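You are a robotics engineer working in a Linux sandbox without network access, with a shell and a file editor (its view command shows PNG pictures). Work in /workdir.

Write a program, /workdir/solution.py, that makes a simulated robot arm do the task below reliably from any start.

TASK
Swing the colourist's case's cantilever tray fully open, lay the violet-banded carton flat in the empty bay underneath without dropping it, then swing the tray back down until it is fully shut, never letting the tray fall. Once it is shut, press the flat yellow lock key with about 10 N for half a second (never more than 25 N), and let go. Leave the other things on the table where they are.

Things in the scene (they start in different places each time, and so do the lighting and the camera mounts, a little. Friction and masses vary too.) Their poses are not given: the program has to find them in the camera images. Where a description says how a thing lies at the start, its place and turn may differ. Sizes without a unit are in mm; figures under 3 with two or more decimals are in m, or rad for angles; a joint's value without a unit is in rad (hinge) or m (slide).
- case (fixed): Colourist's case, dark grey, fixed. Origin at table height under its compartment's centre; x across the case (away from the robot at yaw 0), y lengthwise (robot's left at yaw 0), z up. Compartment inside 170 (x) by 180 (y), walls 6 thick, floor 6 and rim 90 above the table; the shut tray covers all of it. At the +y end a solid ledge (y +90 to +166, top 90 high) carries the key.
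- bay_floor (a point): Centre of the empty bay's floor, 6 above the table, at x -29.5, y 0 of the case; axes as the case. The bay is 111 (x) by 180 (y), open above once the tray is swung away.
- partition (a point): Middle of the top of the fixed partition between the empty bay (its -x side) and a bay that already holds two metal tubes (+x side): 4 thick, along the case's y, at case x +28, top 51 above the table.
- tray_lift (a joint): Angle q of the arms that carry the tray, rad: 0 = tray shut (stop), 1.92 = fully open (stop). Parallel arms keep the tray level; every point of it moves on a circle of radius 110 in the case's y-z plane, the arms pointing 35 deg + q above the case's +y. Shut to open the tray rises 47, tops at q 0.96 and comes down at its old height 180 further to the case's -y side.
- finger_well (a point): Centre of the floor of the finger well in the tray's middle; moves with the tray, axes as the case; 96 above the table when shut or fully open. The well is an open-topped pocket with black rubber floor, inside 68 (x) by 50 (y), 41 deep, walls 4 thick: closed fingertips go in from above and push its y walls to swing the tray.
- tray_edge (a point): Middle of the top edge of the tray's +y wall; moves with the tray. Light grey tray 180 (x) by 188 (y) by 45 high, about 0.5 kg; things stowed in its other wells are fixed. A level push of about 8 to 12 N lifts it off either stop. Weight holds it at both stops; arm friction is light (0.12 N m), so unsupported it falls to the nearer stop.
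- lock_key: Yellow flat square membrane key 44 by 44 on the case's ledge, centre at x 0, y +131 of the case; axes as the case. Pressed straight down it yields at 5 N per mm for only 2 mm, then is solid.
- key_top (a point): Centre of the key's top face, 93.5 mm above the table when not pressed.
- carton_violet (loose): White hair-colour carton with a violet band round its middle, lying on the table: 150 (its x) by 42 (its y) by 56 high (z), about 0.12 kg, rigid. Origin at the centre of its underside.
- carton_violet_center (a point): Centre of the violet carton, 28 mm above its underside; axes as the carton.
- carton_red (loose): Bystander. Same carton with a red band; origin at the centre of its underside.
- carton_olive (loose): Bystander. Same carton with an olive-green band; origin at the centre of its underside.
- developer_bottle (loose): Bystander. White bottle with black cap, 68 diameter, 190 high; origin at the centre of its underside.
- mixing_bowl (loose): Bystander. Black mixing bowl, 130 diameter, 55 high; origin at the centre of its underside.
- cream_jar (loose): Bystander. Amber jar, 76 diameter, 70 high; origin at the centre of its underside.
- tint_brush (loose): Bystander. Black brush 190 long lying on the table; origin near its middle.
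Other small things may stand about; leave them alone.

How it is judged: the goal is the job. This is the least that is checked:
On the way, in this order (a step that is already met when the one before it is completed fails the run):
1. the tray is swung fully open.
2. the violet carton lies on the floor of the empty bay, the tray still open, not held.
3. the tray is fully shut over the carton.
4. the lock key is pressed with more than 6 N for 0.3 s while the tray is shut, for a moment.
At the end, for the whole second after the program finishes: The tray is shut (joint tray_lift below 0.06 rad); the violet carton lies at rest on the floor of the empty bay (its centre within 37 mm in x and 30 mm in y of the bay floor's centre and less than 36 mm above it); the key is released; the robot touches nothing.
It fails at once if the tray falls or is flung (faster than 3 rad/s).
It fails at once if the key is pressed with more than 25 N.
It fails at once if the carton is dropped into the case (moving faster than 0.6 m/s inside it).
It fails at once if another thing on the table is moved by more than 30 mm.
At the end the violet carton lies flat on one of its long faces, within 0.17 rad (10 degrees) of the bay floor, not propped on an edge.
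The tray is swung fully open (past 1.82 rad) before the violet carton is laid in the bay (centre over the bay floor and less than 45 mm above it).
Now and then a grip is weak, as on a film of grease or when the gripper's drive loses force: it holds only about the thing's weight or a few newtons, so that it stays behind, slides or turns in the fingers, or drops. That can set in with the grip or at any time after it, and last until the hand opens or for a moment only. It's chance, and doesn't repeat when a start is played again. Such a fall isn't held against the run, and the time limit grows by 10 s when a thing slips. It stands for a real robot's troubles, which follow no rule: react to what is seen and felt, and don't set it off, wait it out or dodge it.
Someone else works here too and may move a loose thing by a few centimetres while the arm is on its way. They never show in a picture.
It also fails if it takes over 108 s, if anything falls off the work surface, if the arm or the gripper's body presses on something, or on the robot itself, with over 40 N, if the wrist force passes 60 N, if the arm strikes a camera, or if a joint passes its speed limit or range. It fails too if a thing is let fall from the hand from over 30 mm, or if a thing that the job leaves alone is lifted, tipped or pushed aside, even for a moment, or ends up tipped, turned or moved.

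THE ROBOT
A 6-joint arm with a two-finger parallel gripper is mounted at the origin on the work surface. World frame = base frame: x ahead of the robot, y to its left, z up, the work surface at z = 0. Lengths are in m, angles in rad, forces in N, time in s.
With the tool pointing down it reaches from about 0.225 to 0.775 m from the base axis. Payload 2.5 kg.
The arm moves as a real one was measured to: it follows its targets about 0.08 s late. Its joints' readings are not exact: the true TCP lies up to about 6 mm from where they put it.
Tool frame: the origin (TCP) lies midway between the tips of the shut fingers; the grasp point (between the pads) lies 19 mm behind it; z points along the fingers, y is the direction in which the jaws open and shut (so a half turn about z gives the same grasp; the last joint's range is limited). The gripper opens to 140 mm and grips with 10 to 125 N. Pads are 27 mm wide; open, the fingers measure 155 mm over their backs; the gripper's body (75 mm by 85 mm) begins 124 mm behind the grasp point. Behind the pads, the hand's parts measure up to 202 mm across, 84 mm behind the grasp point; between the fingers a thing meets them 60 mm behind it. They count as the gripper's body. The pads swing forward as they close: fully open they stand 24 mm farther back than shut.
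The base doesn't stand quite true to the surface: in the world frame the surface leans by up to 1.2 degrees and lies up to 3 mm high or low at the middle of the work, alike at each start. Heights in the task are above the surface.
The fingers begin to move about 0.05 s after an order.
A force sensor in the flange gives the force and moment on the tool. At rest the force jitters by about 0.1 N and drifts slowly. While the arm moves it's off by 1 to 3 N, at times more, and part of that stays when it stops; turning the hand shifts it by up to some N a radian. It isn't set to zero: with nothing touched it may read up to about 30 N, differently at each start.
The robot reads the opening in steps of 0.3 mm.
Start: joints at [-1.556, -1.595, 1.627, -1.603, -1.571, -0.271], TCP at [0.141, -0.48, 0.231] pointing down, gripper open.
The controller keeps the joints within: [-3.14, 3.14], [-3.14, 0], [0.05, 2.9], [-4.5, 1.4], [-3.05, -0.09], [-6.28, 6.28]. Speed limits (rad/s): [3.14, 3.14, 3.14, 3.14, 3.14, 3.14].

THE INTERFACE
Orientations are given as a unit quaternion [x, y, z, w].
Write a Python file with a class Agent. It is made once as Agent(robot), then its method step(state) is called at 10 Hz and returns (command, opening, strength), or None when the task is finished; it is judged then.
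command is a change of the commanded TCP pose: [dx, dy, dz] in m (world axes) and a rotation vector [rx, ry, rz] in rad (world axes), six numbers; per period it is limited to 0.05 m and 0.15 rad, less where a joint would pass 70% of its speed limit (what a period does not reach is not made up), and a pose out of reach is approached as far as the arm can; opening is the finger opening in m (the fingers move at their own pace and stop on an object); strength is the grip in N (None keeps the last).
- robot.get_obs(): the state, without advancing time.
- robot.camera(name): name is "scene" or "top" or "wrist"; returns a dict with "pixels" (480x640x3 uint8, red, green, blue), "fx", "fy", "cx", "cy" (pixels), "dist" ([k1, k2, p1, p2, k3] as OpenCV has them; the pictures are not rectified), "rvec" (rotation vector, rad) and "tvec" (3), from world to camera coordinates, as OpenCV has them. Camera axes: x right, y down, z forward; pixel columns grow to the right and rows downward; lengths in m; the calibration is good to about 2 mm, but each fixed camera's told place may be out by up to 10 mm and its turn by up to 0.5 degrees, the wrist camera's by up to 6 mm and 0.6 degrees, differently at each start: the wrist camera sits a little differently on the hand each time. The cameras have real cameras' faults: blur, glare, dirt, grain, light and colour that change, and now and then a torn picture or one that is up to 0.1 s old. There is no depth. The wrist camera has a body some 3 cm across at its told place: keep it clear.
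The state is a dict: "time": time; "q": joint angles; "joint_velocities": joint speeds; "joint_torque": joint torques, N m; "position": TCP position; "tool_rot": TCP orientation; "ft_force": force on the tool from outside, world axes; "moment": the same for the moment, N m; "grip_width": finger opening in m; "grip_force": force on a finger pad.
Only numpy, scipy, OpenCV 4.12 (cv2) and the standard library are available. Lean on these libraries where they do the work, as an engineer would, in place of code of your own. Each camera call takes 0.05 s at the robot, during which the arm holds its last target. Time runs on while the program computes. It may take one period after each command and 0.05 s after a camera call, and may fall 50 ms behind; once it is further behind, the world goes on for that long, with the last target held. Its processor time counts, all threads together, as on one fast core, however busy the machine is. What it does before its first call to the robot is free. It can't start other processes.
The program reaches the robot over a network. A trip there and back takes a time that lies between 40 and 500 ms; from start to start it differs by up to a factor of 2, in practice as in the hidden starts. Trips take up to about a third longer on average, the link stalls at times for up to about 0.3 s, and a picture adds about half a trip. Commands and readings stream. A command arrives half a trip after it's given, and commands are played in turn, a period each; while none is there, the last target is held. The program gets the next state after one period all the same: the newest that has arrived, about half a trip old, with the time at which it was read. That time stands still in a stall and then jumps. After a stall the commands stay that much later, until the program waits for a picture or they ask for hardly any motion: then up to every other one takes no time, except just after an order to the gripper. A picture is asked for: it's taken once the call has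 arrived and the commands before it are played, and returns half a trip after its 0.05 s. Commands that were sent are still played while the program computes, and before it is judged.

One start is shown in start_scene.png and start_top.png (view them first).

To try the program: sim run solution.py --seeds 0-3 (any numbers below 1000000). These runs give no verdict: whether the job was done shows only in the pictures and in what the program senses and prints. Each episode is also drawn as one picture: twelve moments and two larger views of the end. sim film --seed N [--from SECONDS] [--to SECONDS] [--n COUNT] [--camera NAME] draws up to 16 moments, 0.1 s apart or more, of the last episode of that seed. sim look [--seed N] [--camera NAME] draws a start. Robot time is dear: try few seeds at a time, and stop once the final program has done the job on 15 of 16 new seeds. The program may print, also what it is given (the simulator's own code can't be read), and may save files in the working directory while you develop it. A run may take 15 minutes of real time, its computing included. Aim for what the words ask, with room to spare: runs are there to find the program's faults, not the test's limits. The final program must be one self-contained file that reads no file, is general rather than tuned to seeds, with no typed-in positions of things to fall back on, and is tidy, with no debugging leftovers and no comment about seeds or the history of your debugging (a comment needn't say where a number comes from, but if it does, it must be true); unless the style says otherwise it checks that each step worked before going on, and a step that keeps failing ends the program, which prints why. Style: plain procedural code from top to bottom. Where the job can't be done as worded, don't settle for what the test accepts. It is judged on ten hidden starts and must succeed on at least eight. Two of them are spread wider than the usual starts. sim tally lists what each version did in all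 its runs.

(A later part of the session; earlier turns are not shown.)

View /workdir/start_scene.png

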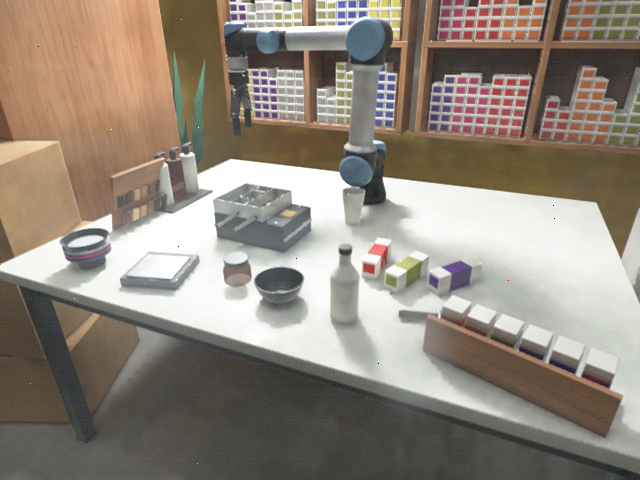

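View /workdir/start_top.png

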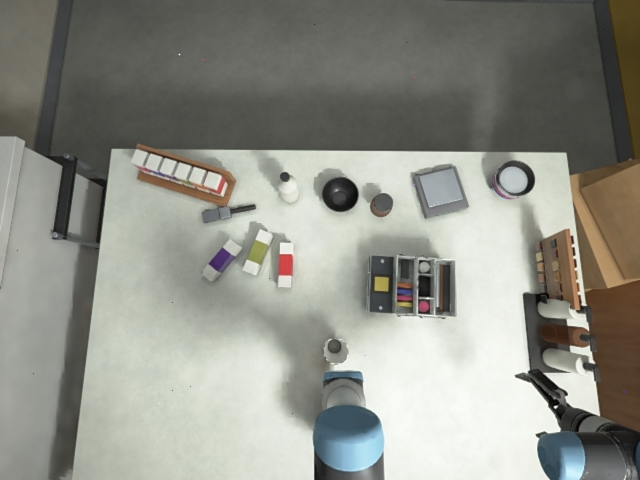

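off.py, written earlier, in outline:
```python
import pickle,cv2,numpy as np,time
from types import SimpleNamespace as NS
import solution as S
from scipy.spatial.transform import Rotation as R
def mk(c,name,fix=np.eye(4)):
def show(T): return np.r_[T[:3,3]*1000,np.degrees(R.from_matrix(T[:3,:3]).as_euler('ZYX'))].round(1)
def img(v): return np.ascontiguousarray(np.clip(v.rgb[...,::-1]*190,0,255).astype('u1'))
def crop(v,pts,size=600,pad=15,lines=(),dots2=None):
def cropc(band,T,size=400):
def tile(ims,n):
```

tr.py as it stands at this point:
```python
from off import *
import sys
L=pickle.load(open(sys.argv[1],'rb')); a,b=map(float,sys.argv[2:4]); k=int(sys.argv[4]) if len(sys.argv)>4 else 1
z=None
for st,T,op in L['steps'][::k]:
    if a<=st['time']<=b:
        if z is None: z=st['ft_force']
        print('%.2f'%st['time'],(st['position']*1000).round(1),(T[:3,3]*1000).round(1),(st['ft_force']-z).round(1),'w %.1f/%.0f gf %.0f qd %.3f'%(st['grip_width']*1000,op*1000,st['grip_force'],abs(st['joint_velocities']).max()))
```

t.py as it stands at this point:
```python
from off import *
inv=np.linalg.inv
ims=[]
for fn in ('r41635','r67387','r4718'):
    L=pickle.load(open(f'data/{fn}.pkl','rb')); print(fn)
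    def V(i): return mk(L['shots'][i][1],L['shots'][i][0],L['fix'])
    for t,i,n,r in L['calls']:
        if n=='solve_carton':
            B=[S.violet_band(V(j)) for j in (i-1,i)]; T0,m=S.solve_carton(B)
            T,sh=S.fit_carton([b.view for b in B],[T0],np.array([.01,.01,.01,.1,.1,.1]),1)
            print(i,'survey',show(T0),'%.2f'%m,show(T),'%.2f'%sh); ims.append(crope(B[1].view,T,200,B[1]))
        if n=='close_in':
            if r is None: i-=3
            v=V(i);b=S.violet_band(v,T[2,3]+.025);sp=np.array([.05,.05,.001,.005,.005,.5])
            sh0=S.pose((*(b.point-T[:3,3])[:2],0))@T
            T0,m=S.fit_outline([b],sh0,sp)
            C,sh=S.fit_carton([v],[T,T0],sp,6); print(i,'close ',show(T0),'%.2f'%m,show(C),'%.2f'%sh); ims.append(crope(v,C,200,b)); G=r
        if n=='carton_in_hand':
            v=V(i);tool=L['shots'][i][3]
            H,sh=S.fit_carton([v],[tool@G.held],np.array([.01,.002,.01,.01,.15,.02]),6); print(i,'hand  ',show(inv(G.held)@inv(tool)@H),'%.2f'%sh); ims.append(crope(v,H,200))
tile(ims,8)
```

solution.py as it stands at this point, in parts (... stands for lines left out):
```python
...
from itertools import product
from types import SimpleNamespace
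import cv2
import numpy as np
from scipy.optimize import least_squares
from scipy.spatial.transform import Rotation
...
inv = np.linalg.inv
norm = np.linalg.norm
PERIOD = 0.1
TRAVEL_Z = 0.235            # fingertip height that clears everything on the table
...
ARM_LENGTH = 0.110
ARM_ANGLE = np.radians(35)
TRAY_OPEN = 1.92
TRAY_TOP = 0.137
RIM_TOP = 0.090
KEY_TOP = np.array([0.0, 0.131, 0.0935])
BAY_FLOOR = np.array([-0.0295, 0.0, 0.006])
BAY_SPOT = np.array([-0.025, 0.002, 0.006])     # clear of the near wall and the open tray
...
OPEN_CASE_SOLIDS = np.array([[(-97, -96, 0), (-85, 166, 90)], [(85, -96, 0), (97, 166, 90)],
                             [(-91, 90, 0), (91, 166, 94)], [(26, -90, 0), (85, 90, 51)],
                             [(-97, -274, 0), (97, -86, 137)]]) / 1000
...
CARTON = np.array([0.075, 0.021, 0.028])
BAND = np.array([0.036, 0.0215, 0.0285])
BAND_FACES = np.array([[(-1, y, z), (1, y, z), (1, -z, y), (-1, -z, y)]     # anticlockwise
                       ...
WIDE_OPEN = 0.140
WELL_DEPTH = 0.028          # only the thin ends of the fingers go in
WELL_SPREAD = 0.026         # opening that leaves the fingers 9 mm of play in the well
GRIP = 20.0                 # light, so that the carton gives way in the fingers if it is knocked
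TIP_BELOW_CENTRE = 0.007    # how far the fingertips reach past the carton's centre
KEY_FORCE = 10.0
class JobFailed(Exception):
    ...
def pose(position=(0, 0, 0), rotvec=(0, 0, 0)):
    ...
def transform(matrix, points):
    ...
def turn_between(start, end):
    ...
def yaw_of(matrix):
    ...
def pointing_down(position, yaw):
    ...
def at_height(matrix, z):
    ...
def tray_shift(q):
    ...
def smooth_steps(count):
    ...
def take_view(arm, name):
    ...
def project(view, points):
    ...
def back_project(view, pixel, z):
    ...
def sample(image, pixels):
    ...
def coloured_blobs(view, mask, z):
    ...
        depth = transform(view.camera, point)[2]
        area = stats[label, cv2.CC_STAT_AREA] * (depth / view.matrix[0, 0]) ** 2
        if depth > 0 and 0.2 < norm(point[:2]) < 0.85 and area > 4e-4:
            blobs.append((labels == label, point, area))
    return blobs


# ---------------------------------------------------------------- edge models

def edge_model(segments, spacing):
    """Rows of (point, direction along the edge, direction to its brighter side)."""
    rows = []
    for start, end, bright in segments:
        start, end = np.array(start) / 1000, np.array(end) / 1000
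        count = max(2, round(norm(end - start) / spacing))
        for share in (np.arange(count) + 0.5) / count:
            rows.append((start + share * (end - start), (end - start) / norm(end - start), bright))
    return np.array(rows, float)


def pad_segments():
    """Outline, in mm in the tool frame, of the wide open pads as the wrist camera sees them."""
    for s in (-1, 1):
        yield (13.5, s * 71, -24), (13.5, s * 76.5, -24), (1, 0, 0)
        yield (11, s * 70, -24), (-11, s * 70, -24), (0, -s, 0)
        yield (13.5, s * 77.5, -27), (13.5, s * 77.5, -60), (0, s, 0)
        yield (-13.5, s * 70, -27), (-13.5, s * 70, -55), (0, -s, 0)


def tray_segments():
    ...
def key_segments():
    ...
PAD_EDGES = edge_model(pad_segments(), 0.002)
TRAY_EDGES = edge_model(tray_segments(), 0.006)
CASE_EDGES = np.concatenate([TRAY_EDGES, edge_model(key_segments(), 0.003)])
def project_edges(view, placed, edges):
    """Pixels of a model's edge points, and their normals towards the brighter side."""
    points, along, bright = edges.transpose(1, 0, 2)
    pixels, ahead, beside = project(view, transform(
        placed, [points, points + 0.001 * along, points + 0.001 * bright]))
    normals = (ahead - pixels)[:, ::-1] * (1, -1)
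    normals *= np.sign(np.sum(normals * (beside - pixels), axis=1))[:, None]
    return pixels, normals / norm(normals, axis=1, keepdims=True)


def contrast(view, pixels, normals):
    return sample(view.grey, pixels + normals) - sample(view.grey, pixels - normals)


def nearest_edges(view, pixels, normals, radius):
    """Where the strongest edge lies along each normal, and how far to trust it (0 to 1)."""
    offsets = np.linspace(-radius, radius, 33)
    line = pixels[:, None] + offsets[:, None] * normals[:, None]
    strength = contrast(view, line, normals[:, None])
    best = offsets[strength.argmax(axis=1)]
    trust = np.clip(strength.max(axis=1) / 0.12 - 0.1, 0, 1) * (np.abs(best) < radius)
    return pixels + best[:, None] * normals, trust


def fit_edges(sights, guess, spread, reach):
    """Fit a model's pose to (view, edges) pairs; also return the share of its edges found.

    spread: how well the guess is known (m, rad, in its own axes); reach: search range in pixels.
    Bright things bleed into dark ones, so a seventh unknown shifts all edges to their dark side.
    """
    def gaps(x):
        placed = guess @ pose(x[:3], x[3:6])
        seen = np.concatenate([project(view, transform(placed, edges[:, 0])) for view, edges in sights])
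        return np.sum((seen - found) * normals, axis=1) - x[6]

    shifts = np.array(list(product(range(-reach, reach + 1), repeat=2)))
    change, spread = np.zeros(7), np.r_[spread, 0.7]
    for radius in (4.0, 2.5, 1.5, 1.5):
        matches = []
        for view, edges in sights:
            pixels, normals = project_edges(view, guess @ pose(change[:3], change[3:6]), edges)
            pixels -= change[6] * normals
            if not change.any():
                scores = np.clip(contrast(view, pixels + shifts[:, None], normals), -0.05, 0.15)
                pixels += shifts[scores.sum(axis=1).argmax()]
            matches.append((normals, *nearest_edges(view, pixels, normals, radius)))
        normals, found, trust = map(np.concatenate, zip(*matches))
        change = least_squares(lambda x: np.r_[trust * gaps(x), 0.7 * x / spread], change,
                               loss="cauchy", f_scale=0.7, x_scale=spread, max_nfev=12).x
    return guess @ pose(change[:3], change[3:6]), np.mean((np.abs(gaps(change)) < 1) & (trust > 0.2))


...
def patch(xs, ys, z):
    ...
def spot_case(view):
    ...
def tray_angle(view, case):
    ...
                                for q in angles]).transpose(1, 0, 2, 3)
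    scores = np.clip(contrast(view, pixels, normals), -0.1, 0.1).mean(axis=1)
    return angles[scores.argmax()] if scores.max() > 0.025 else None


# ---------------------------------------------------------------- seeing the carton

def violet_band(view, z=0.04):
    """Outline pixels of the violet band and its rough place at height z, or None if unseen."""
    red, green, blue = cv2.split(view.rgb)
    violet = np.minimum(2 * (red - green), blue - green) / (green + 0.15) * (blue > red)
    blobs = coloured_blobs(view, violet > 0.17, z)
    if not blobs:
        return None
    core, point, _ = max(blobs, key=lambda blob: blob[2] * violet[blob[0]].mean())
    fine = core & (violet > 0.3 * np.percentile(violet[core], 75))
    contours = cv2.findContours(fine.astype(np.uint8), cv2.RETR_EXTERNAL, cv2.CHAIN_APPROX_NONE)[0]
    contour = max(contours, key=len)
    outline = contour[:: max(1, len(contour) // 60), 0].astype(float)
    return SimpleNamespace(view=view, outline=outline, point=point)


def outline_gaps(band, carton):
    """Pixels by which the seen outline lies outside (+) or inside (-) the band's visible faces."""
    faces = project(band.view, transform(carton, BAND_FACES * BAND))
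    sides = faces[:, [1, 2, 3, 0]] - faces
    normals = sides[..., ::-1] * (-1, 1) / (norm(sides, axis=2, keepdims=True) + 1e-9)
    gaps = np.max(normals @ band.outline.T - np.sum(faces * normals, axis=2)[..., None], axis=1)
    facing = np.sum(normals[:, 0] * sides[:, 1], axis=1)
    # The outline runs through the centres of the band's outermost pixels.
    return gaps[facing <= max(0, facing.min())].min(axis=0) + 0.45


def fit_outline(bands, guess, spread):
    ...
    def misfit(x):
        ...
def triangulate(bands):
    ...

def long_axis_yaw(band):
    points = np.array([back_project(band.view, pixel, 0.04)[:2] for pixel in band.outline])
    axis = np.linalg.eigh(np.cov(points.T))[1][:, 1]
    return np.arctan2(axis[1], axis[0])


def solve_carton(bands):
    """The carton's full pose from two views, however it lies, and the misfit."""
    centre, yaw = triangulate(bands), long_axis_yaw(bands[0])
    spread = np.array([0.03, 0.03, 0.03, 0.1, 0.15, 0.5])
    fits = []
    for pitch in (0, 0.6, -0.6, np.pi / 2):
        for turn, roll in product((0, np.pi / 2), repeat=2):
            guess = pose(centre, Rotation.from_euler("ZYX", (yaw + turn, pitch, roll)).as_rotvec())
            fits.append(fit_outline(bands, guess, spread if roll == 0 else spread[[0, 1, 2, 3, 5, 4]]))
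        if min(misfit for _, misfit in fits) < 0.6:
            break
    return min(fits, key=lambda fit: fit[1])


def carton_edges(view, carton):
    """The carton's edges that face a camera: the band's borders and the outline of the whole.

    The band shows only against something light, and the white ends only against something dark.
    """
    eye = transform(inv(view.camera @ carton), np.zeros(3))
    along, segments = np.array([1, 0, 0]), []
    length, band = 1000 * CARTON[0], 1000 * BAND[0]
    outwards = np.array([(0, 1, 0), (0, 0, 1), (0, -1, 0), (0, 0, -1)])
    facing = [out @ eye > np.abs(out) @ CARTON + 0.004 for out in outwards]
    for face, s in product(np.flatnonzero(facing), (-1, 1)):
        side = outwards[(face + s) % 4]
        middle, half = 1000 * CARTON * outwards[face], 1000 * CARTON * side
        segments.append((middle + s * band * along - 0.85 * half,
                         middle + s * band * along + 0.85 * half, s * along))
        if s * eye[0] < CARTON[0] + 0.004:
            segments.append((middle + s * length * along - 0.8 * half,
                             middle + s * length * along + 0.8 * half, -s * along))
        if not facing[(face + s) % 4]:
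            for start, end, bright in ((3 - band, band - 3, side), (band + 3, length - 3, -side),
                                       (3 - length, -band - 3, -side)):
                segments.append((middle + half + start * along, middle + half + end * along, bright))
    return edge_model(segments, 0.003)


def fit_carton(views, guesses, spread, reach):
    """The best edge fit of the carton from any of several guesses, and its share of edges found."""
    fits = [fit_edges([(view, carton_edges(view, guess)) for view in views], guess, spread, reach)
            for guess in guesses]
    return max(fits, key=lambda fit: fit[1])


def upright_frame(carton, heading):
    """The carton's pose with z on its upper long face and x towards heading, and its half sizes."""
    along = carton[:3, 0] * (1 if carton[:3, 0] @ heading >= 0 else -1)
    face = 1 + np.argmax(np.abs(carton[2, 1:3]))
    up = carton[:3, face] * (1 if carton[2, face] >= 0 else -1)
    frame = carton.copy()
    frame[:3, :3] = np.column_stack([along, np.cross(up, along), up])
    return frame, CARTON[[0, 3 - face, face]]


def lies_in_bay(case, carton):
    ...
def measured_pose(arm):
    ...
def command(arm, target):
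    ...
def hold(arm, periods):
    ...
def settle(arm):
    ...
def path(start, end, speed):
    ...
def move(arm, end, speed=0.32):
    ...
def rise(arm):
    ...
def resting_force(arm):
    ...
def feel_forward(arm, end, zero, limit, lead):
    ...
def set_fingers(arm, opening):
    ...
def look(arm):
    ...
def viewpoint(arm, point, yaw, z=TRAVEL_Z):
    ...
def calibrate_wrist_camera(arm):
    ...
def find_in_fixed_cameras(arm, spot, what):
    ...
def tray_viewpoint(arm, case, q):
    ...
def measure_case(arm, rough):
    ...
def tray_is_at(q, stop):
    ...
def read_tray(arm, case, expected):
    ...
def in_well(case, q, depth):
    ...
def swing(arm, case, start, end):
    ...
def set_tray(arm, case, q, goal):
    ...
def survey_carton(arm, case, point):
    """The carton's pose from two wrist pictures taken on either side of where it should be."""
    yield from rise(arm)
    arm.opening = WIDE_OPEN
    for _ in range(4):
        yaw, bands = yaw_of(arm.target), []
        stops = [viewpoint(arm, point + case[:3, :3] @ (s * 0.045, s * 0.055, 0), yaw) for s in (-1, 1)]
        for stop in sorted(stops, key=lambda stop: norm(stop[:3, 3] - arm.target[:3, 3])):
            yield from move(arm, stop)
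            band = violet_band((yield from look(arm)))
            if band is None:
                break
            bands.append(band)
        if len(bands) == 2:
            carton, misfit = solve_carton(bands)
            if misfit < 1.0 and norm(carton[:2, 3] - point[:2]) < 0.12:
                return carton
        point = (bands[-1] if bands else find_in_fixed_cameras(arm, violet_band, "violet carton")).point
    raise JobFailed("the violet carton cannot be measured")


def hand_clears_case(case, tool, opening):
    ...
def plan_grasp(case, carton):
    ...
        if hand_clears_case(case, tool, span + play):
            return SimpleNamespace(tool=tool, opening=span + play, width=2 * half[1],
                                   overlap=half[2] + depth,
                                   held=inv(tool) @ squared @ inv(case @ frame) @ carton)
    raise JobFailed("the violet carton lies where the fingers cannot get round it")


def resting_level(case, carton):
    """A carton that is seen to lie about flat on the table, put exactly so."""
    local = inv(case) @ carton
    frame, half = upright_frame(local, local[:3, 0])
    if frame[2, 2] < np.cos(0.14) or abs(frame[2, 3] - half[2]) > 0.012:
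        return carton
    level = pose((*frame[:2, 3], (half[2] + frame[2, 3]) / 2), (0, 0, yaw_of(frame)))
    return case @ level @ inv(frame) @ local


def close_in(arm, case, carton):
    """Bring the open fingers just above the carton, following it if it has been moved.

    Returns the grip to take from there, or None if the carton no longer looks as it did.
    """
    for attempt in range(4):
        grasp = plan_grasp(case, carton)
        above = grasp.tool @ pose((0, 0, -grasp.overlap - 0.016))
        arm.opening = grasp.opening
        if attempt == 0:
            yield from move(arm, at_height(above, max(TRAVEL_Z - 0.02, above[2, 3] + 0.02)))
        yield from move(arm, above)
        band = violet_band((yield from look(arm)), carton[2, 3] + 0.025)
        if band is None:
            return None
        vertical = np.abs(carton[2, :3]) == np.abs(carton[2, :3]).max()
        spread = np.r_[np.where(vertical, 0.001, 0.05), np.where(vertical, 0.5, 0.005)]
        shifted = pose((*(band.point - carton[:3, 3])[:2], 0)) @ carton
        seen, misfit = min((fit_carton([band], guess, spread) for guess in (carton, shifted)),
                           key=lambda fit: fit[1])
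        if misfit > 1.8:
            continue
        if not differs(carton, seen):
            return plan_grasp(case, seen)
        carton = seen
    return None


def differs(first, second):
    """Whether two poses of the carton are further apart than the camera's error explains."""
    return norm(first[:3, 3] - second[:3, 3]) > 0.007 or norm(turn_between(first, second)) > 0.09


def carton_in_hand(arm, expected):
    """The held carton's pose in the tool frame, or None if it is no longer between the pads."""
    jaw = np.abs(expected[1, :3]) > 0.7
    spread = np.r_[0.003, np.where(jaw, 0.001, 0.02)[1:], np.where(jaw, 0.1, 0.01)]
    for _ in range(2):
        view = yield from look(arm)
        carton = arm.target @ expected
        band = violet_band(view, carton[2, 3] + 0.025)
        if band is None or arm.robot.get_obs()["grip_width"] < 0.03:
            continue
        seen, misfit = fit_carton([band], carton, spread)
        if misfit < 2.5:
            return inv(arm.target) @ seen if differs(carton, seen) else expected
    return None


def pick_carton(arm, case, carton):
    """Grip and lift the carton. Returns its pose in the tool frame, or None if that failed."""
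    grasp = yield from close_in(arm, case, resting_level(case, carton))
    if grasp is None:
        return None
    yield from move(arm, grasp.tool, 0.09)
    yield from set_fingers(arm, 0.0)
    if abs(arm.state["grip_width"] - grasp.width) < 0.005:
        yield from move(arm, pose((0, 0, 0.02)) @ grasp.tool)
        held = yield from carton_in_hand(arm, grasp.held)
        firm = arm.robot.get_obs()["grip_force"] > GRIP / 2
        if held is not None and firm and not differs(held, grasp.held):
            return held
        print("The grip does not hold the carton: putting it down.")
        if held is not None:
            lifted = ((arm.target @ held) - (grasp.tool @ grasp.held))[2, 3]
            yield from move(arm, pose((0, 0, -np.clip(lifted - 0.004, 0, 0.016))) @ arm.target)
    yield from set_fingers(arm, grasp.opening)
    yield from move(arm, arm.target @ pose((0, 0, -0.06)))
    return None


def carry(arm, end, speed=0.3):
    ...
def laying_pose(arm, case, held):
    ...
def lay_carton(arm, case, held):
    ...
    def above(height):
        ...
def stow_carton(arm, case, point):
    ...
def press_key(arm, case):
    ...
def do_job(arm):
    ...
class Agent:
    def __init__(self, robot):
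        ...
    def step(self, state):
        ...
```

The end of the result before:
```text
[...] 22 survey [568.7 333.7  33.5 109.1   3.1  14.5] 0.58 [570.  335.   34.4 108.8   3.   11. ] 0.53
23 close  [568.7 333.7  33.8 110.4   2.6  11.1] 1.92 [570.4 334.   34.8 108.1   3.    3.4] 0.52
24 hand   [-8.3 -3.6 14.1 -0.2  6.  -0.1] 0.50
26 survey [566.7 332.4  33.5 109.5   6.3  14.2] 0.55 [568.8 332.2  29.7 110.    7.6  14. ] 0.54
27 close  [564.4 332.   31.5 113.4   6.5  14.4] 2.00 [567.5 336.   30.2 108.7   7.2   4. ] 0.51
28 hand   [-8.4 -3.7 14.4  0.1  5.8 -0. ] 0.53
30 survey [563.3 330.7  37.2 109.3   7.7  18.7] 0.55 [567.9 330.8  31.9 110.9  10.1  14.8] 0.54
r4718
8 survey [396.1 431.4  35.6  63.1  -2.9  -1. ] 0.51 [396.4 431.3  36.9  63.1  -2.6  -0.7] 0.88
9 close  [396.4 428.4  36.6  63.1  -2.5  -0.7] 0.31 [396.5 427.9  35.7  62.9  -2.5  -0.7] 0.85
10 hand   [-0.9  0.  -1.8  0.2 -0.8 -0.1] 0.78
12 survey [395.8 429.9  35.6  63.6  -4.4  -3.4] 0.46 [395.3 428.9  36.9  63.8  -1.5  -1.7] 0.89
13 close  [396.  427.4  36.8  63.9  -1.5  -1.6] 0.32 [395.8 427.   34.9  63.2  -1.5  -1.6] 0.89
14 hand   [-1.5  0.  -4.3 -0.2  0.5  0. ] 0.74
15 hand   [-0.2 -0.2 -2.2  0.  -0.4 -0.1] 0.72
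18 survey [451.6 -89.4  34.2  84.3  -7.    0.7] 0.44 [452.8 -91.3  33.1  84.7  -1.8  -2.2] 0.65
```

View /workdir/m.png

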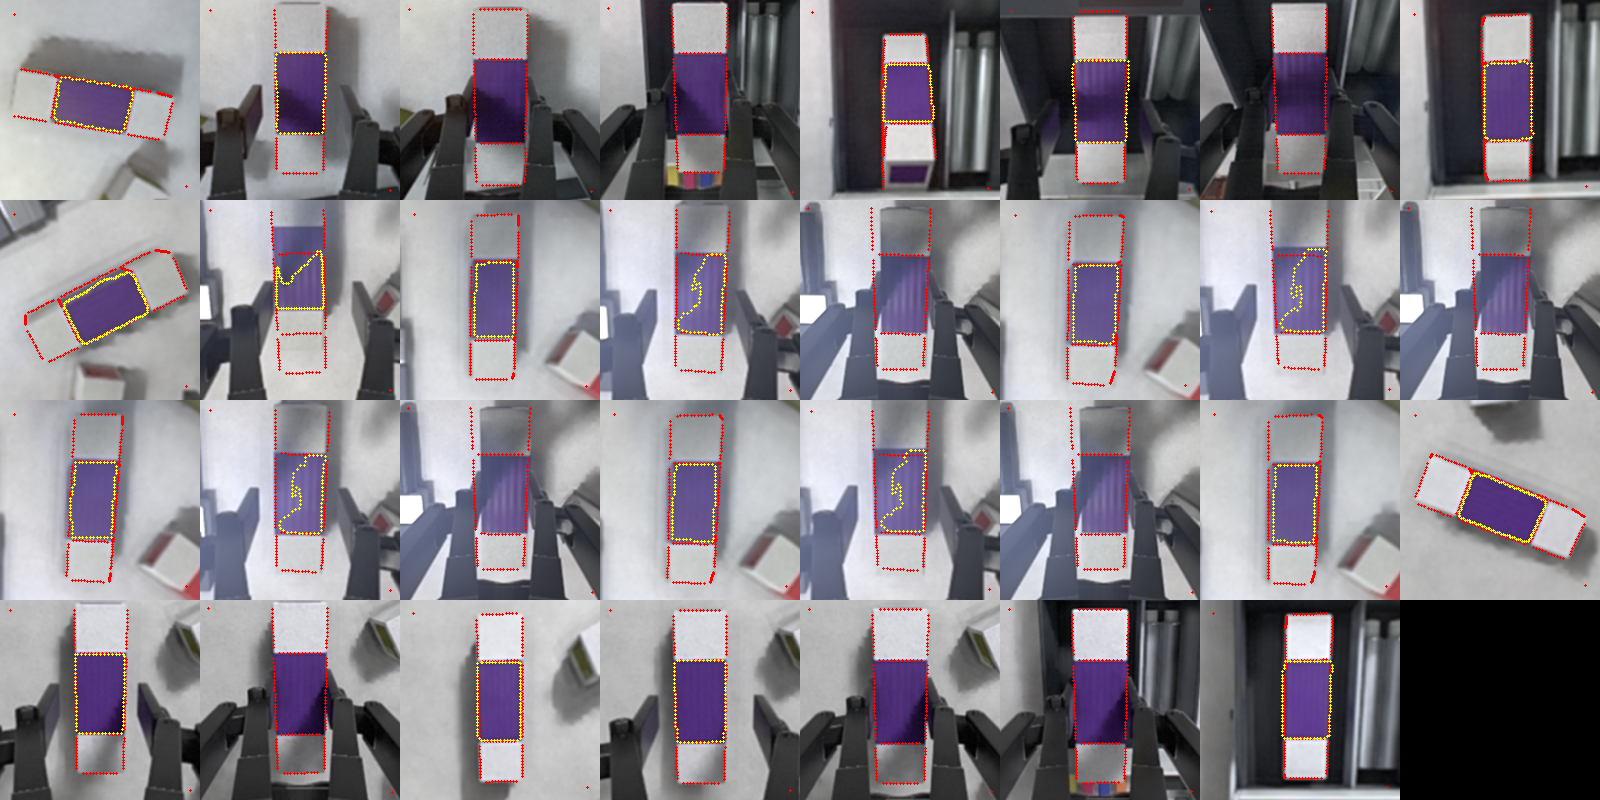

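```bash
cd /workdir; cat > t2.py <<'E'
from off import *
ims=[]
for fn,idx in (('r67387',(9,13,15,16)),('r41635',(11,))):
  L=pickle.load(open(f'data/{fn}.pkl','rb'))
  for i in idx:
    v=mk(L['shots'][i][1],'wrist',L['fix']); r,g,b=cv2.split(v.rgb)
    def G(x): return cv2.applyColorMap(np.clip(x*255,0,255).astype('u1'),cv2.COLORMAP_TURBO)
    lin=v.rgb**2.2; R_,G_,B_=cv2.split(lin)
    for im in (img(v),G((r-g)/(g+.15)*2+.3),G((b-g)/(g+.15)+.2),G((r+b-2*g)/(g+.15)+.2),G((r+.5*b-1.5*g)/(g+.15)+.2)): ims.append(im[100:380,170:490])
tile(ims,5)
E
python3 t2.py
```

View /workdir/m.png

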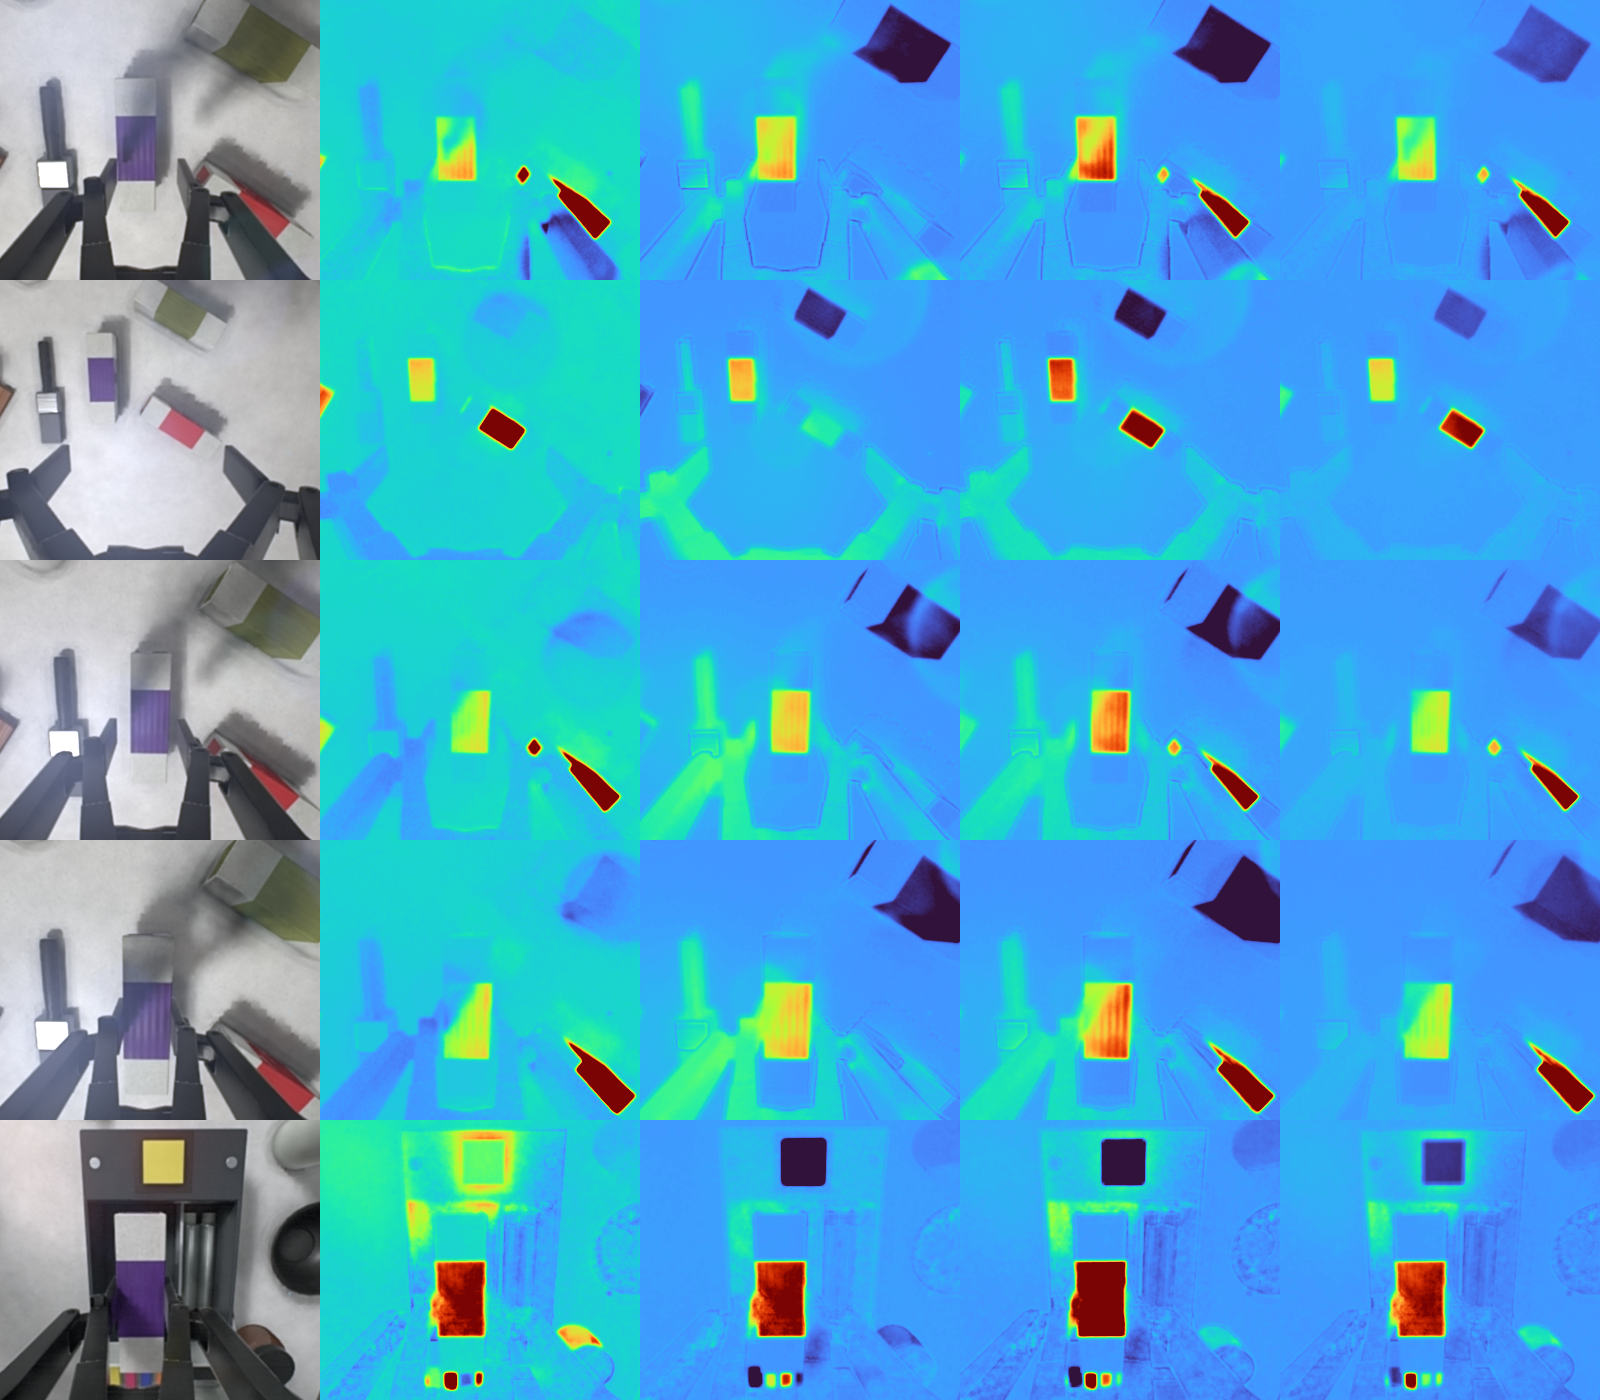

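```bash
cd /workdir; python3 - <<'E'
s=open('solution.py').read()
def rep(a,b):
    global s
    assert s.count(a)==1,(a,s.count(a)); s=s.replace(a,b)
def block(a,b,new):
    global s
    i=s.index(a); j=s.index(b,i); s=s[:i]+new+s[j:]
block("def violet_band","def outline_gaps",'''def violet_band(view, z=0.04):
    """Outline pixels of the violet band and its rough place at height z, or None if unseen."""
    red, green, blue = cv2.split(view.rgb)
    bluish = (blue - green) / (green + 0.15)
    violet = np.minimum(2 * (red - green) / (green + 0.15), bluish) * (blue > red)
    blobs = coloured_blobs(view, violet > 0.17, z)
    if not blobs:
        return None
    core = max(blobs, key=lambda blob: blob[2] * violet[blob[0]].mean())[0]
    # Shade and glare wash out the band's red, so its full extent is taken from its blue.
    blobs = coloured_blobs(view, bluish > 0.55 * np.median(bluish[core]), z)
    if not blobs:
        return None
    mask, point, _ = max(blobs, key=lambda blob: np.count_nonzero(blob[0] & core))
    contour = cv2.findContours(mask.astype(np.uint8), cv2.RETR_EXTERNAL, cv2.CHAIN_APPROX_NONE)[0][0]
    outline = contour[:: max(1, len(contour) // 60), 0].astype(float)
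    return SimpleNamespace(view=view, outline=outline, point=point)


''')
block("def edge_model","def pad_segments",'''def edge_model(segments, spacing):
    """Rows of (point, direction along the edge, direction to its brighter side).

    Segments are (start, end, brighter side) in mm; EITHER_SIDE stands for a side not known.
    """
    rows = []
    for start, end, bright in segments:
        start, end = np.array(start) / 1000, np.array(end) / 1000
        count = max(2, round(norm(end - start) / spacing))
        for share in (np.arange(count) + 0.5) / count:
            rows.append((start + share * (end - start), (end - start) / norm(end - start), bright))
    return np.array(rows, float)


''')
rep("# ---------------------------------------------------------------- edge models\n","# ---------------------------------------------------------------- edge models\n\nEITHER_SIDE = (0, 0, 0)\n\n")
rep("    normals *= np.sign(np.sum(normals * (beside - pixels), axis=1))[:, None]\n","    normals[np.sum(normals * (beside - pixels), axis=1) < 0] *= -1\n")
block("def nearest_edges","def fit_edges",'''def nearest_edges(view, pixels, normals, either, radius):
    """The strongest edge along each normal: its pixel, its normal and a trust from 0 to 1."""
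    offsets = np.linspace(-radius, radius, 33)
    steps = contrast(view, pixels[:, None] + offsets[:, None] * normals[:, None], normals[:, None])
    strength = np.where(either[:, None], np.abs(steps), steps)
    best = strength.argmax(axis=1)
    trust = np.clip(strength.max(axis=1) / 0.12 - 0.1, 0, 1) * (np.abs(offsets[best]) < radius)
    polarity = np.where(steps[np.arange(len(best)), best] < 0, -1, 1)
    return pixels + offsets[best, None] * normals, polarity[:, None] * normals, trust


''')
block("            pixels -= change[6] * normals","        change = least_squares(lambda",'''            either = ~edges[:, 2].any(axis=1)
            pixels -= change[6] * normals * ~either[:, None]
            if not change.any():
                steps = contrast(view, pixels + shifts[:, None], normals)
                scores = np.clip(np.where(either, np.abs(steps) / 2, steps), -0.15, 0.15)
                pixels += shifts[scores.sum(axis=1).argmax()]
            matches.append(nearest_edges(view, pixels, normals, either, radius))
        found, normals, trust = map(np.concatenate, zip(*matches))
''')
block('''    """The carton's edges that face''',"    eye = transform",'''    """The carton's edges that face a camera: the band's borders and the outline of the whole."""
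''')
rep("0.8 * half, -s * along))","0.8 * half, EITHER_SIDE))")
block("            for start, end, bright in ((3","    return edge_model(segments, 0.003)",'''            segments.append((middle + half - (length - 3) * along,
                             middle + half + (length - 3) * along, EITHER_SIDE))
''')
open('solution.py','w').write(s)
E
sed -i 's/np.array(\[.01,.002,.01,.01,.15,.02\])/np.array([.01,.0007,.01,.01,.15,.01])/' t.py; python3 t.py
```

View /workdir/m.png

```text
r41635
8 survey [550.2 239.6  33.8  91.1  -2.5  13.7] 0.55 [552.7 239.4  32.2  91.   -0.5   6.5] 0.65
9 close  [551.2 236.6  31.9  90.7  -0.4   6.5] 0.59 [551.7 236.7  34.1  91.   -0.4   4.7] 0.74
10 hand   [ 0.5  0.1  3.9  0.3  1.1 -0.2] 0.65
11 hand   [ 1.2  0.1 -2.1 -0.2 -1.9 -0.1] 0.86
14 survey [602.7 -79.   73.3  99.3  37.2  -0.6] 0.49 [601.7 -77.6  72.4  99.6  34.7   1.4] 0.86
16 close  [600.3 -69.1  79.1  99.3  34.5   1.2] 0.85 [601.3 -76.2  73.2  99.7  34.6   1.4] 0.92
17 hand   [-1.9  0.1 -6.4  0.1 -0.7 -0. ] 0.83
19 survey [606.1 -79.3  34.9 100.7  -6.8  -1.1] 0.40 [604.8 -81.4  34.8 101.2  -1.7   1.3] 0.88
r67387
8 survey [560.5 347.3  29.5 109.1  -0.4   0.9] 0.58 [562.6 347.2  35.7 109.    0.3  -2.6] 0.69
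9 close  [578.2 336.7  35.3 106.1   0.2  -2.6] 1.05 [578.4 337.1  35.8 108.1   0.2  -2.6] 0.83
14 survey [574.8 338.8  33.8 108.6  -5.1   6. ] 0.63 [578.5 339.3  36.2 109.4  -2.4  -1.3] 0.71
15 close  [576.3 337.   35.5 108.6  -2.4  -1.3] 0.49 [576.7 337.4  35.  109.1  -2.2  -1.3] 0.77
16 hand   [ 1.2  0.1 -3.4 -0.4 -0.5 -0.1] 0.83
18 survey [573.8 336.1  31.  109.2   1.6   4.8] 0.50 [577.  340.8  37.7 108.   -6.6  -3.8] 0.71
19 close  [574.9 338.2  36.6 108.5  -6.4  -3.9] 0.66 [575.7 336.9  35.7 109.4  -0.8  -3.9] 0.73
20 hand   [ 0.9  0.1 -2.8 -0.5 -0.2 -0.2] 0.82
22 survey [574.  338.2  30.6 107.7  -2.4  -1.7] 0.57 [574.4 337.8  34.6 109.    0.1  -1.4] 0.72
23 close  [572.6 336.   34.4 107.9  -0.1  -1.4] 0.48 [572.4 336.8  32.3 108.3  -0.   -1.4] 0.76
24 hand   [ 1.1  0.1 -3.3 -0.3 -0.3 -0.2] 0.82
26 survey [575.6 336.8  32.5 108.7   4.3 -10.2] 0.54 [572.4 336.8  34.  108.7   0.8  -1.5] 0.74
27 close  [570.1 335.8  33.9 108.1   0.6  -1.5] 0.49 [570.2 336.3  33.5 108.7   0.6  -1.5] 0.74
28 hand   [ 1.1  0.2 -3.4 -0.1 -0.  -0.1] 0.82
30 survey [568.  336.   29.5 108.3  -0.3   3.7] 0.49 [570.3 337.   35.2 109.4  -0.6  -1.8] 0.78
r4718
8 survey [401.6 429.4  36.   62.9  -4.3 -13.1] 0.56 [397.2 430.9  37.2  63.1  -2.5  -0.8] 0.80
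9 close  [396.8 428.8  36.5  62.9  -2.4  -0.8] 0.53 [396.6 427.8  35.5  63.   -2.5  -0.8] 1.00
10 hand   [-1.   0.  -2.   0.2 -0.6 -0.1] 0.95
12 survey [396.  428.7  35.1  62.9  -2.1  -2.1] 0.56 [395.4 429.   36.8  63.9  -1.6  -1.6] 0.90
13 close  [395.7 427.2  36.   63.7  -1.6  -1.6] 0.47 [395.8 427.   34.8  63.2  -1.6  -1.5] 1.00
14 hand   [-1.4  0.1 -4.4 -0.2  0.3 -0. ] 0.92
15 hand   [-0.3 -0.1 -2.3 -0.1 -0.4 -0. ] 0.91
18 survey [451.7 -90.7  33.3  83.6  -3.2   0.4] 0.38 [453.1 -91.3  32.4  84.6  -1.7  -2.5] 0.90
```

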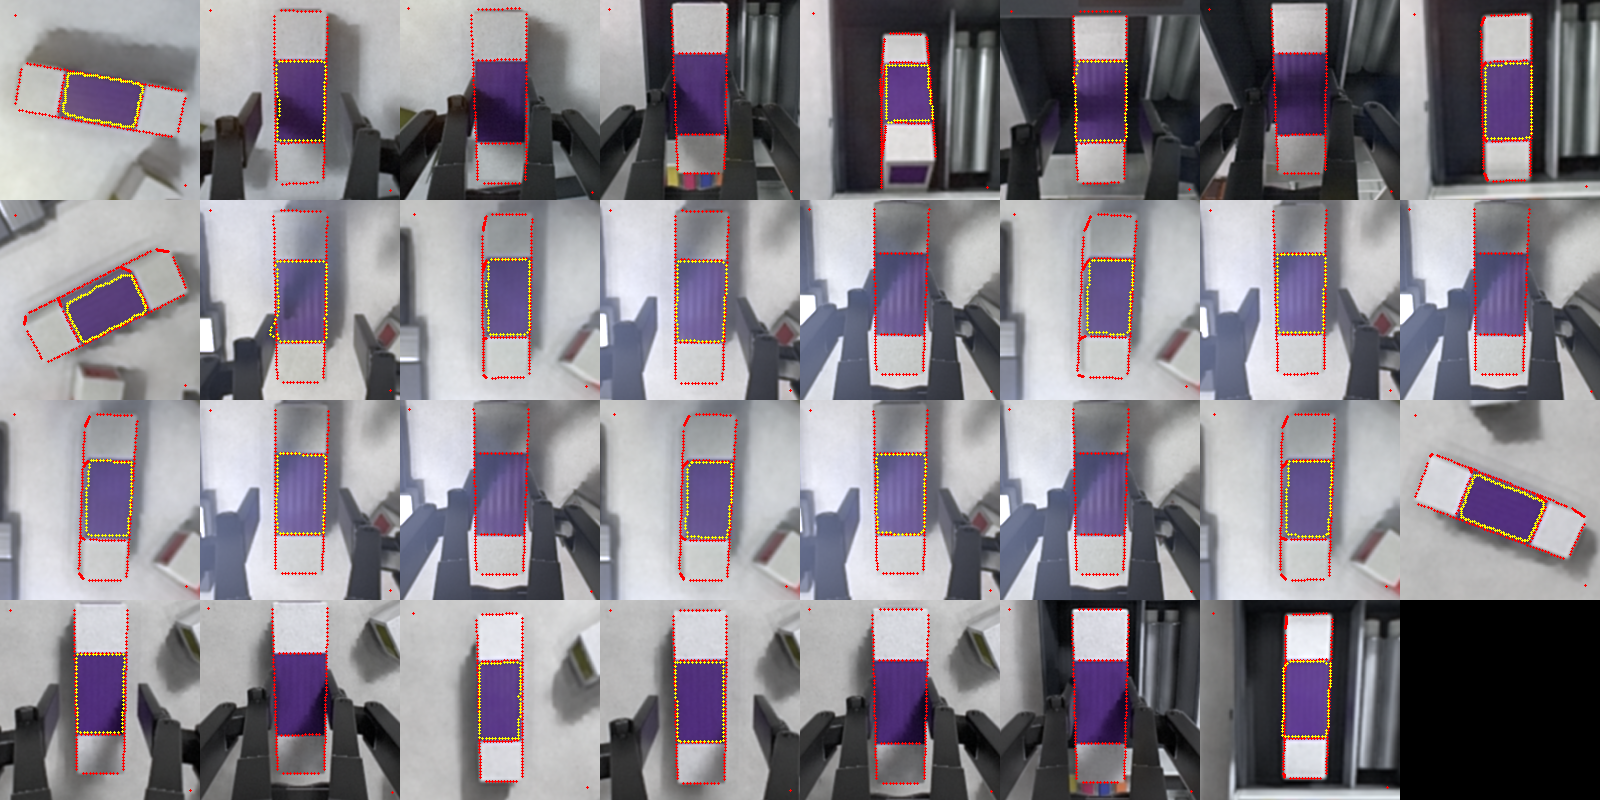

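```bash
cd /workdir; python3 tr.py data/r4718.pkl 43 46 2;python3 tr.py data/r4718.pkl 56 60 3; python3 tr.py data/r4718.pkl 65.5 69 2; python3 - <<'E'
s=open('solution.py').read()
def rep(a,b):
    global s
    assert s.count(a)==1,(a,s.count(a)); s=s.replace(a,b)
def block(a,b,new):
    global s
    i=s.index(a); j=s.index(b,i); s=s[:i]+new+s[j:]
block("def solve_carton","def carton_edges","")
rep("def upright_frame(",'''def solve_carton(case, bands):
    """The carton's pose from two views, however it lies, and the share of its edges found."""
    views, centre = [band.view for band in bands], triangulate(bands)
    level = case.copy()
    level[:3, 3] = centre
    heading = long_axis_yaw(bands[0]) - yaw_of(case)
    fits = []
    for pitch, slack in ((0, 0.015), (0.45, 0.3), (-0.45, 0.3), (np.pi / 2, 0.3)):
        for roll in (0, np.pi / 2):
            guesses = [level @ pose(rotvec=Rotation.from_euler("ZYX", (yaw, pitch, roll)).as_rotvec())
                       for yaw in (heading, heading + np.pi / 2)]
            spread = carton_spread(guesses[0], 0.02, 0.02, 0.4, slack)
            rough, _ = min((fit_outline(bands, guess, spread) for guess in guesses),
                           key=lambda fit: fit[1])
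            carton, share = fit_carton(views, [rough], spread, 1)
            # Lying level is by far the likeliest, so anything else has to fit clearly better.
            fits.append((share - 0.1 * (pitch != 0), carton, share))
        if max(fit[0] for fit in fits) > 0.8:
            break
    return max(fits, key=lambda fit: fit[0])[1:]


def upright_frame(''')
rep("def fit_carton(views",'''def carton_spread(carton, sideways, height, turn, tilt):
    """Uncertainties of a carton's place and turn, put in the order of its own axes."""
    vertical = np.arange(3) == np.argmax(np.abs(carton[2, :3]))
    return np.r_[np.where(vertical, height, sideways), np.where(vertical, turn, tilt)]


def fit_carton(views''')
rep('''            carton, misfit = solve_carton(bands)
            if misfit < 1.0 and''','''            carton, share = solve_carton(case, bands)
            if share > 0.5 and''')
block("def resting_level","def close_in","")
rep("resting_level(case, carton))","carton)")
block("        vertical = np.abs(carton[2, :3]) ==","        if not differs(carton, seen)",'''        spread = carton_spread(carton, 0.05, 0.001, 0.5, 0.005)
        shifted = pose((*(band.point - carton[:3, 3])[:2], 0)) @ carton
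        rough, _ = fit_outline([band], shifted, spread)
        seen, share = fit_carton([band.view], [carton, rough], spread, 5)
        if share < 0.5:
            continue
''')
rep("> 0.007 or norm(turn_between(first, second)) > 0.09","> 0.008 or norm(turn_between(first, second)) > 0.09")
block("def carton_in_hand","def pick_carton",'''def carton_in_hand(arm, expected):
    """The held carton's pose in the tool frame, or None if it is not seen between the pads."""
    jaw = np.abs(expected[1, :3]) > 0.7
    spread = np.r_[np.where(jaw, 0.0007, 0.01), np.where(jaw, 0.15, 0.01)]
    pads = pose((0, 0, -0.019))
    slipped = [arm.target @ pose((0, 0, slide)) @ pads @ pose(rotvec=(0, turn, 0)) @ inv(pads) @ expected
               for slide, turn in product((0, 0.012, 0.024), (0, -0.2, 0.2, -0.45, 0.45))]
    for _ in range(2):
        view = yield from look(arm)
        if arm.robot.get_obs()["grip_width"] < 0.03:
            break
        seen, share = fit_carton([view], slipped[:1], spread, 6)
        if share < 0.75 or differs(seen, slipped[0]):
            other, other_share = fit_carton([view], slipped[1:], spread, 6)
            if other_share > share + 0.08:
                seen, share = other, other_share
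        if share > 0.5:
            return inv(arm.target) @ seen if differs(seen, slipped[0]) else expected
    return None


''')
open('solution.py','w').write(s)
E
cat > t.py <<'E'
from off import *
import sys
inv=np.linalg.inv
for fn in sys.argv[1:]:
    L=pickle.load(open(f'data/{fn}.pkl','rb')); print(fn)
    def V(i): return mk(L['shots'][i][1],L['shots'][i][0],L['fix'])
    case=L['calls'][2][3][0]
    for t,i,n,r in L['calls']:
        if n=='solve_carton':
            B=[S.violet_band(V(j)) for j in (i-1,i)]; t=time.time();T,sh=S.solve_carton(case,B)
            print(i,'survey',show(inv(case)@T),'%.2f %.2fs'%(sh,time.time()-t))
E
python3 t.py r41635 r67387 r4718
```

```text
43.00 [451.2 -90.6  64.7] [451.3 -90.6  64. ] [0. 0. 0.] w 41.4/0 gf 20 qd 0.001
43.20 [451.2 -90.6  64.7] [451.4 -90.6  62.4] [0.2 0.1 0.3] w 41.4/0 gf 20 qd 0.004
43.40 [451.2 -90.6  63.5] [451.4 -90.6  61. ] [-0.2 -1.   0.3] w 41.4/0 gf 20 qd 0.024
43.60 [451.2 -90.5  61.9] [451.4 -90.5  59.4] [ 0.3 -0.3  0.4] w 41.4/0 gf 20 qd 0.018
43.80 [451.3 -90.5  60.4] [451.4 -90.5  57.9] [-0.6 -0.2 -0.1] w 41.4/0 gf 20 qd 0.023
44.00 [451.3 -90.5  58.9] [451.5 -90.5  56.9] [ 0.  -0.2  0.5] w 41.4/0 gf 20 qd 0.022
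44.20 [451.3 -90.4  57.4] [451.5 -90.5  55.9] [-0.2  0.  -0.2] w 41.4/0 gf 20 qd 0.021
44.40 [451.3 -90.4  56.8] [451.6 -90.3  49. ] [0.3 0.  0.4] w 41.4/0 gf 20 qd 0.003
44.60 [451.5 -90.4  54.5] [451.8 -90.1  38.3] [ 0.2 -0.1  0.3] w 41.4/0 gf 20 qd 0.076
44.80 [451.5 -90.2  46.3] [451.9 -89.9  29. ] [ 1.3 -0.1  0.5] w 41.4/0 gf 20 qd 0.151
45.00 [451.9 -90.6  36. ] [452.  -89.8  25.3] [-2.4 -5.7  8.7] w 41.4/0 gf 21 qd 0.169
45.20 [452.5 -90.8  29. ] [452.  -89.8  25.3] [-12.4   2.3  40.5] w 41.4/55 gf 24 qd 0.073
45.40 [452.1 -89.9  25.7] [451.9 -89.4  29.9] [0.5 0.2 1.8] w 54.8/55 gf 0 qd 0.017
45.60 [451.9 -89.8  25.3] [451.5 -86.7  60.1] [0.4 0.  1.4] w 55.3/55 gf 0 qd 0.007
45.80 [451.6 -88.7  36.3] [451.1 -84.   90.3] [ 1.4 -0.5  1. ] w 55.3/55 gf 0 qd 0.362
46.00 [451.5 -86.   68.7] [451.1 -83.6  99.2] [-0.3  0.   2.1] w 55.3/55 gf 0 qd 0.506
56.23 [ 460.6 -252.7  125.8] [ 462.  -238.7  139.1] [0. 0. 0.] w 25.9/26 gf 2 qd 0.088
56.53 [ 461.6 -241.3  137.1] [ 463.3 -223.   149.7] [-1.   0.8  0.9] w 25.9/26 gf 2 qd 0.094
56.83 [ 463.  -226.2  147.9] [ 465.  -204.2  157.6] [-0.2  0.6  1. ] w 25.9/26 gf 1 qd 0.090
57.13 [ 464.7 -207.8  156.4] [ 467.  -183.4  161.4] [0.  2.4 1.9] w 25.9/26 gf 1 qd 0.110
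57.43 [ 466.7 -187.2  161. ] [ 469.1 -162.2  160.2] [-0.1  1.8  3.1] w 25.9/26 gf 1 qd 0.123
57.73 [ 468.8 -165.9  160.8] [ 471.1 -142.3  154.5] [-0.9  2.7  4.6] w 25.9/26 gf 0 qd 0.127
58.03 [ 470.8 -145.6  155.7] [ 472.9 -125.1  145.3] [-1.2  4.5  2.7] w 26.1/26 gf 0 qd 0.121
58.33 [ 472.7 -127.6  147. ] [ 474.4 -111.3  134.7] [0.2 4.3 3.9] w 25.9/26 gf 1 qd 0.104
58.63 [ 474.3 -113.2  136.5] [ 475.5 -101.3  124.4] [1.  5.3 2.9] w 25.9/26 gf 1 qd 0.098
58.93 [ 475.5 -102.5  126. ] [476.3 -94.9 116.2] [1.2 6.5 3.9] w 25.9/26 gf 1 qd 0.092
59.23 [476.2 -95.5 117.4] [476.7 -91.6 111.5] [-0.7  3.7  4.2] w 26.1/26 gf 0 qd 0.067
59.53 [476.6 -92.  112.1] [476.7 -90.9 110.5] [-0.5  3.3  4.8] w 26.1/23 gf 0 qd 0.033
59.83 [476.7 -90.9 110.5] [476.7 -90.9 110.5] [-0.9  4.3  4.6] w 22.8/13 gf 0 qd 0.001
65.56 [489.9  41.8  98.9] [489.9  41.7  97.7] [0. 0. 0.] w 0.0/0 gf 0 qd 0.009
65.76 [489.8  41.7  98.2] [489.9  41.7  97. ] [0.8 0.2 0.4] w 0.0/0 gf 0 qd 0.009
65.96 [489.9  41.7  97.6] [489.9  41.7  96.4] [0.8 0.3 0.1] w 0.0/0 gf 0 qd 0.009
66.16 [489.8  41.7  96.9] [489.9  41.7  95.7] [0.1 0.4 0.2] w 0.0/0 gf 0 qd 0.009
66.36 [489.8  41.8  96.2] [489.9  41.7  95. ] [-0.1  0.6  0.5] w 0.0/0 gf 0 qd 0.009
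66.56 [489.8  41.7  95.5] [489.9  41.7  94.3] [0.3 0.5 0.7] w 0.0/0 gf 0 qd 0.009
66.76 [489.9  41.7  94.9] [489.9  41.7  93.7] [-1.1  0.5  2.7] w 0.0/0 gf 1 qd 0.008
66.96 [489.9  41.7  94.4] [489.9  41.7  93.7] [-1.9  0.3  4.6] w 0.0/0 gf 2 qd 0.007
67.47 [489.9  41.7  94. ] [489.9  41.7  92.8] [-2.6  0.3  6.3] w 0.0/0 gf 3 qd 0.001
67.67 [489.9  41.7  94. ] [489.9  41.7  92.8] [-2.7  0.6  6.7] w 0.0/0 gf 3 qd 0.004
67.87 [489.9  41.7  93.3] [489.9  41.7  92.8] [-4.1  1.   9.2] w 0.0/0 gf 5 qd 0.001
68.38 [489.9  41.7  93.3] [489.9  41.7  97.4] [-4.4  1.   9.5] w 0.0/0 gf 5 qd 0.002
68.58 [489.9  41.8  93.3] [489.9  41.7 128.6] [-4.2  0.9  9.3] w 0.0/0 gf 5 qd 0.005
68.78 [489.6  41.8 103.8] [489.9  41.7 167.6] [0.4 0.3 0.1] w 0.0/0 gf 0 qd 0.326
68.97 [489.9  41.7 138.7] [489.9  41.7 184.9] [ 0.1  1.8 -0.6] w 0.0/0 gf 0 qd 0.536
r41635
8 survey [ -8.1 309.3  25.7  80.2  -0.1  -0.1] 0.89 0.15s
14 survey [-23.5 -10.3  72.   89.3  35.7   2.9] 0.85 0.77s
19 survey [-22.  -15.4  34.4  89.9  -0.7   2.5] 0.88 0.15s
r67387
8 survey [-24.3 432.4  27.3 117.5   0.9  -1.4] 0.66 0.79s
14 survey [ -7.3 426.5  27.8 117.6  -0.8  -0. ] 0.74 0.74s
18 survey [ -9.5 425.   27.  118.    0.7   0.1] 0.74 0.75s
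22 survey [-11.2 424.8  26.3 117.4   0.5  -0.3] 0.72 0.68s
26 survey [-13.3 424.3  26.4 117.4   0.   -0.4] 0.74 0.75s
30 survey [-15.1 423.5  27.2 117.8  -0.   -0.8] 0.76 0.73s
r4718
8 survey [-131.6  508.1   28.5   68.7   -0.6   -0.3] 0.90 0.13s
12 survey [-132.5  505.9   28.2   69.2   -0.     0. ] 0.87 0.16s
18 survey [-24.6  -7.   34.3  90.2   1.   -1.6] 0.91 0.17s
```

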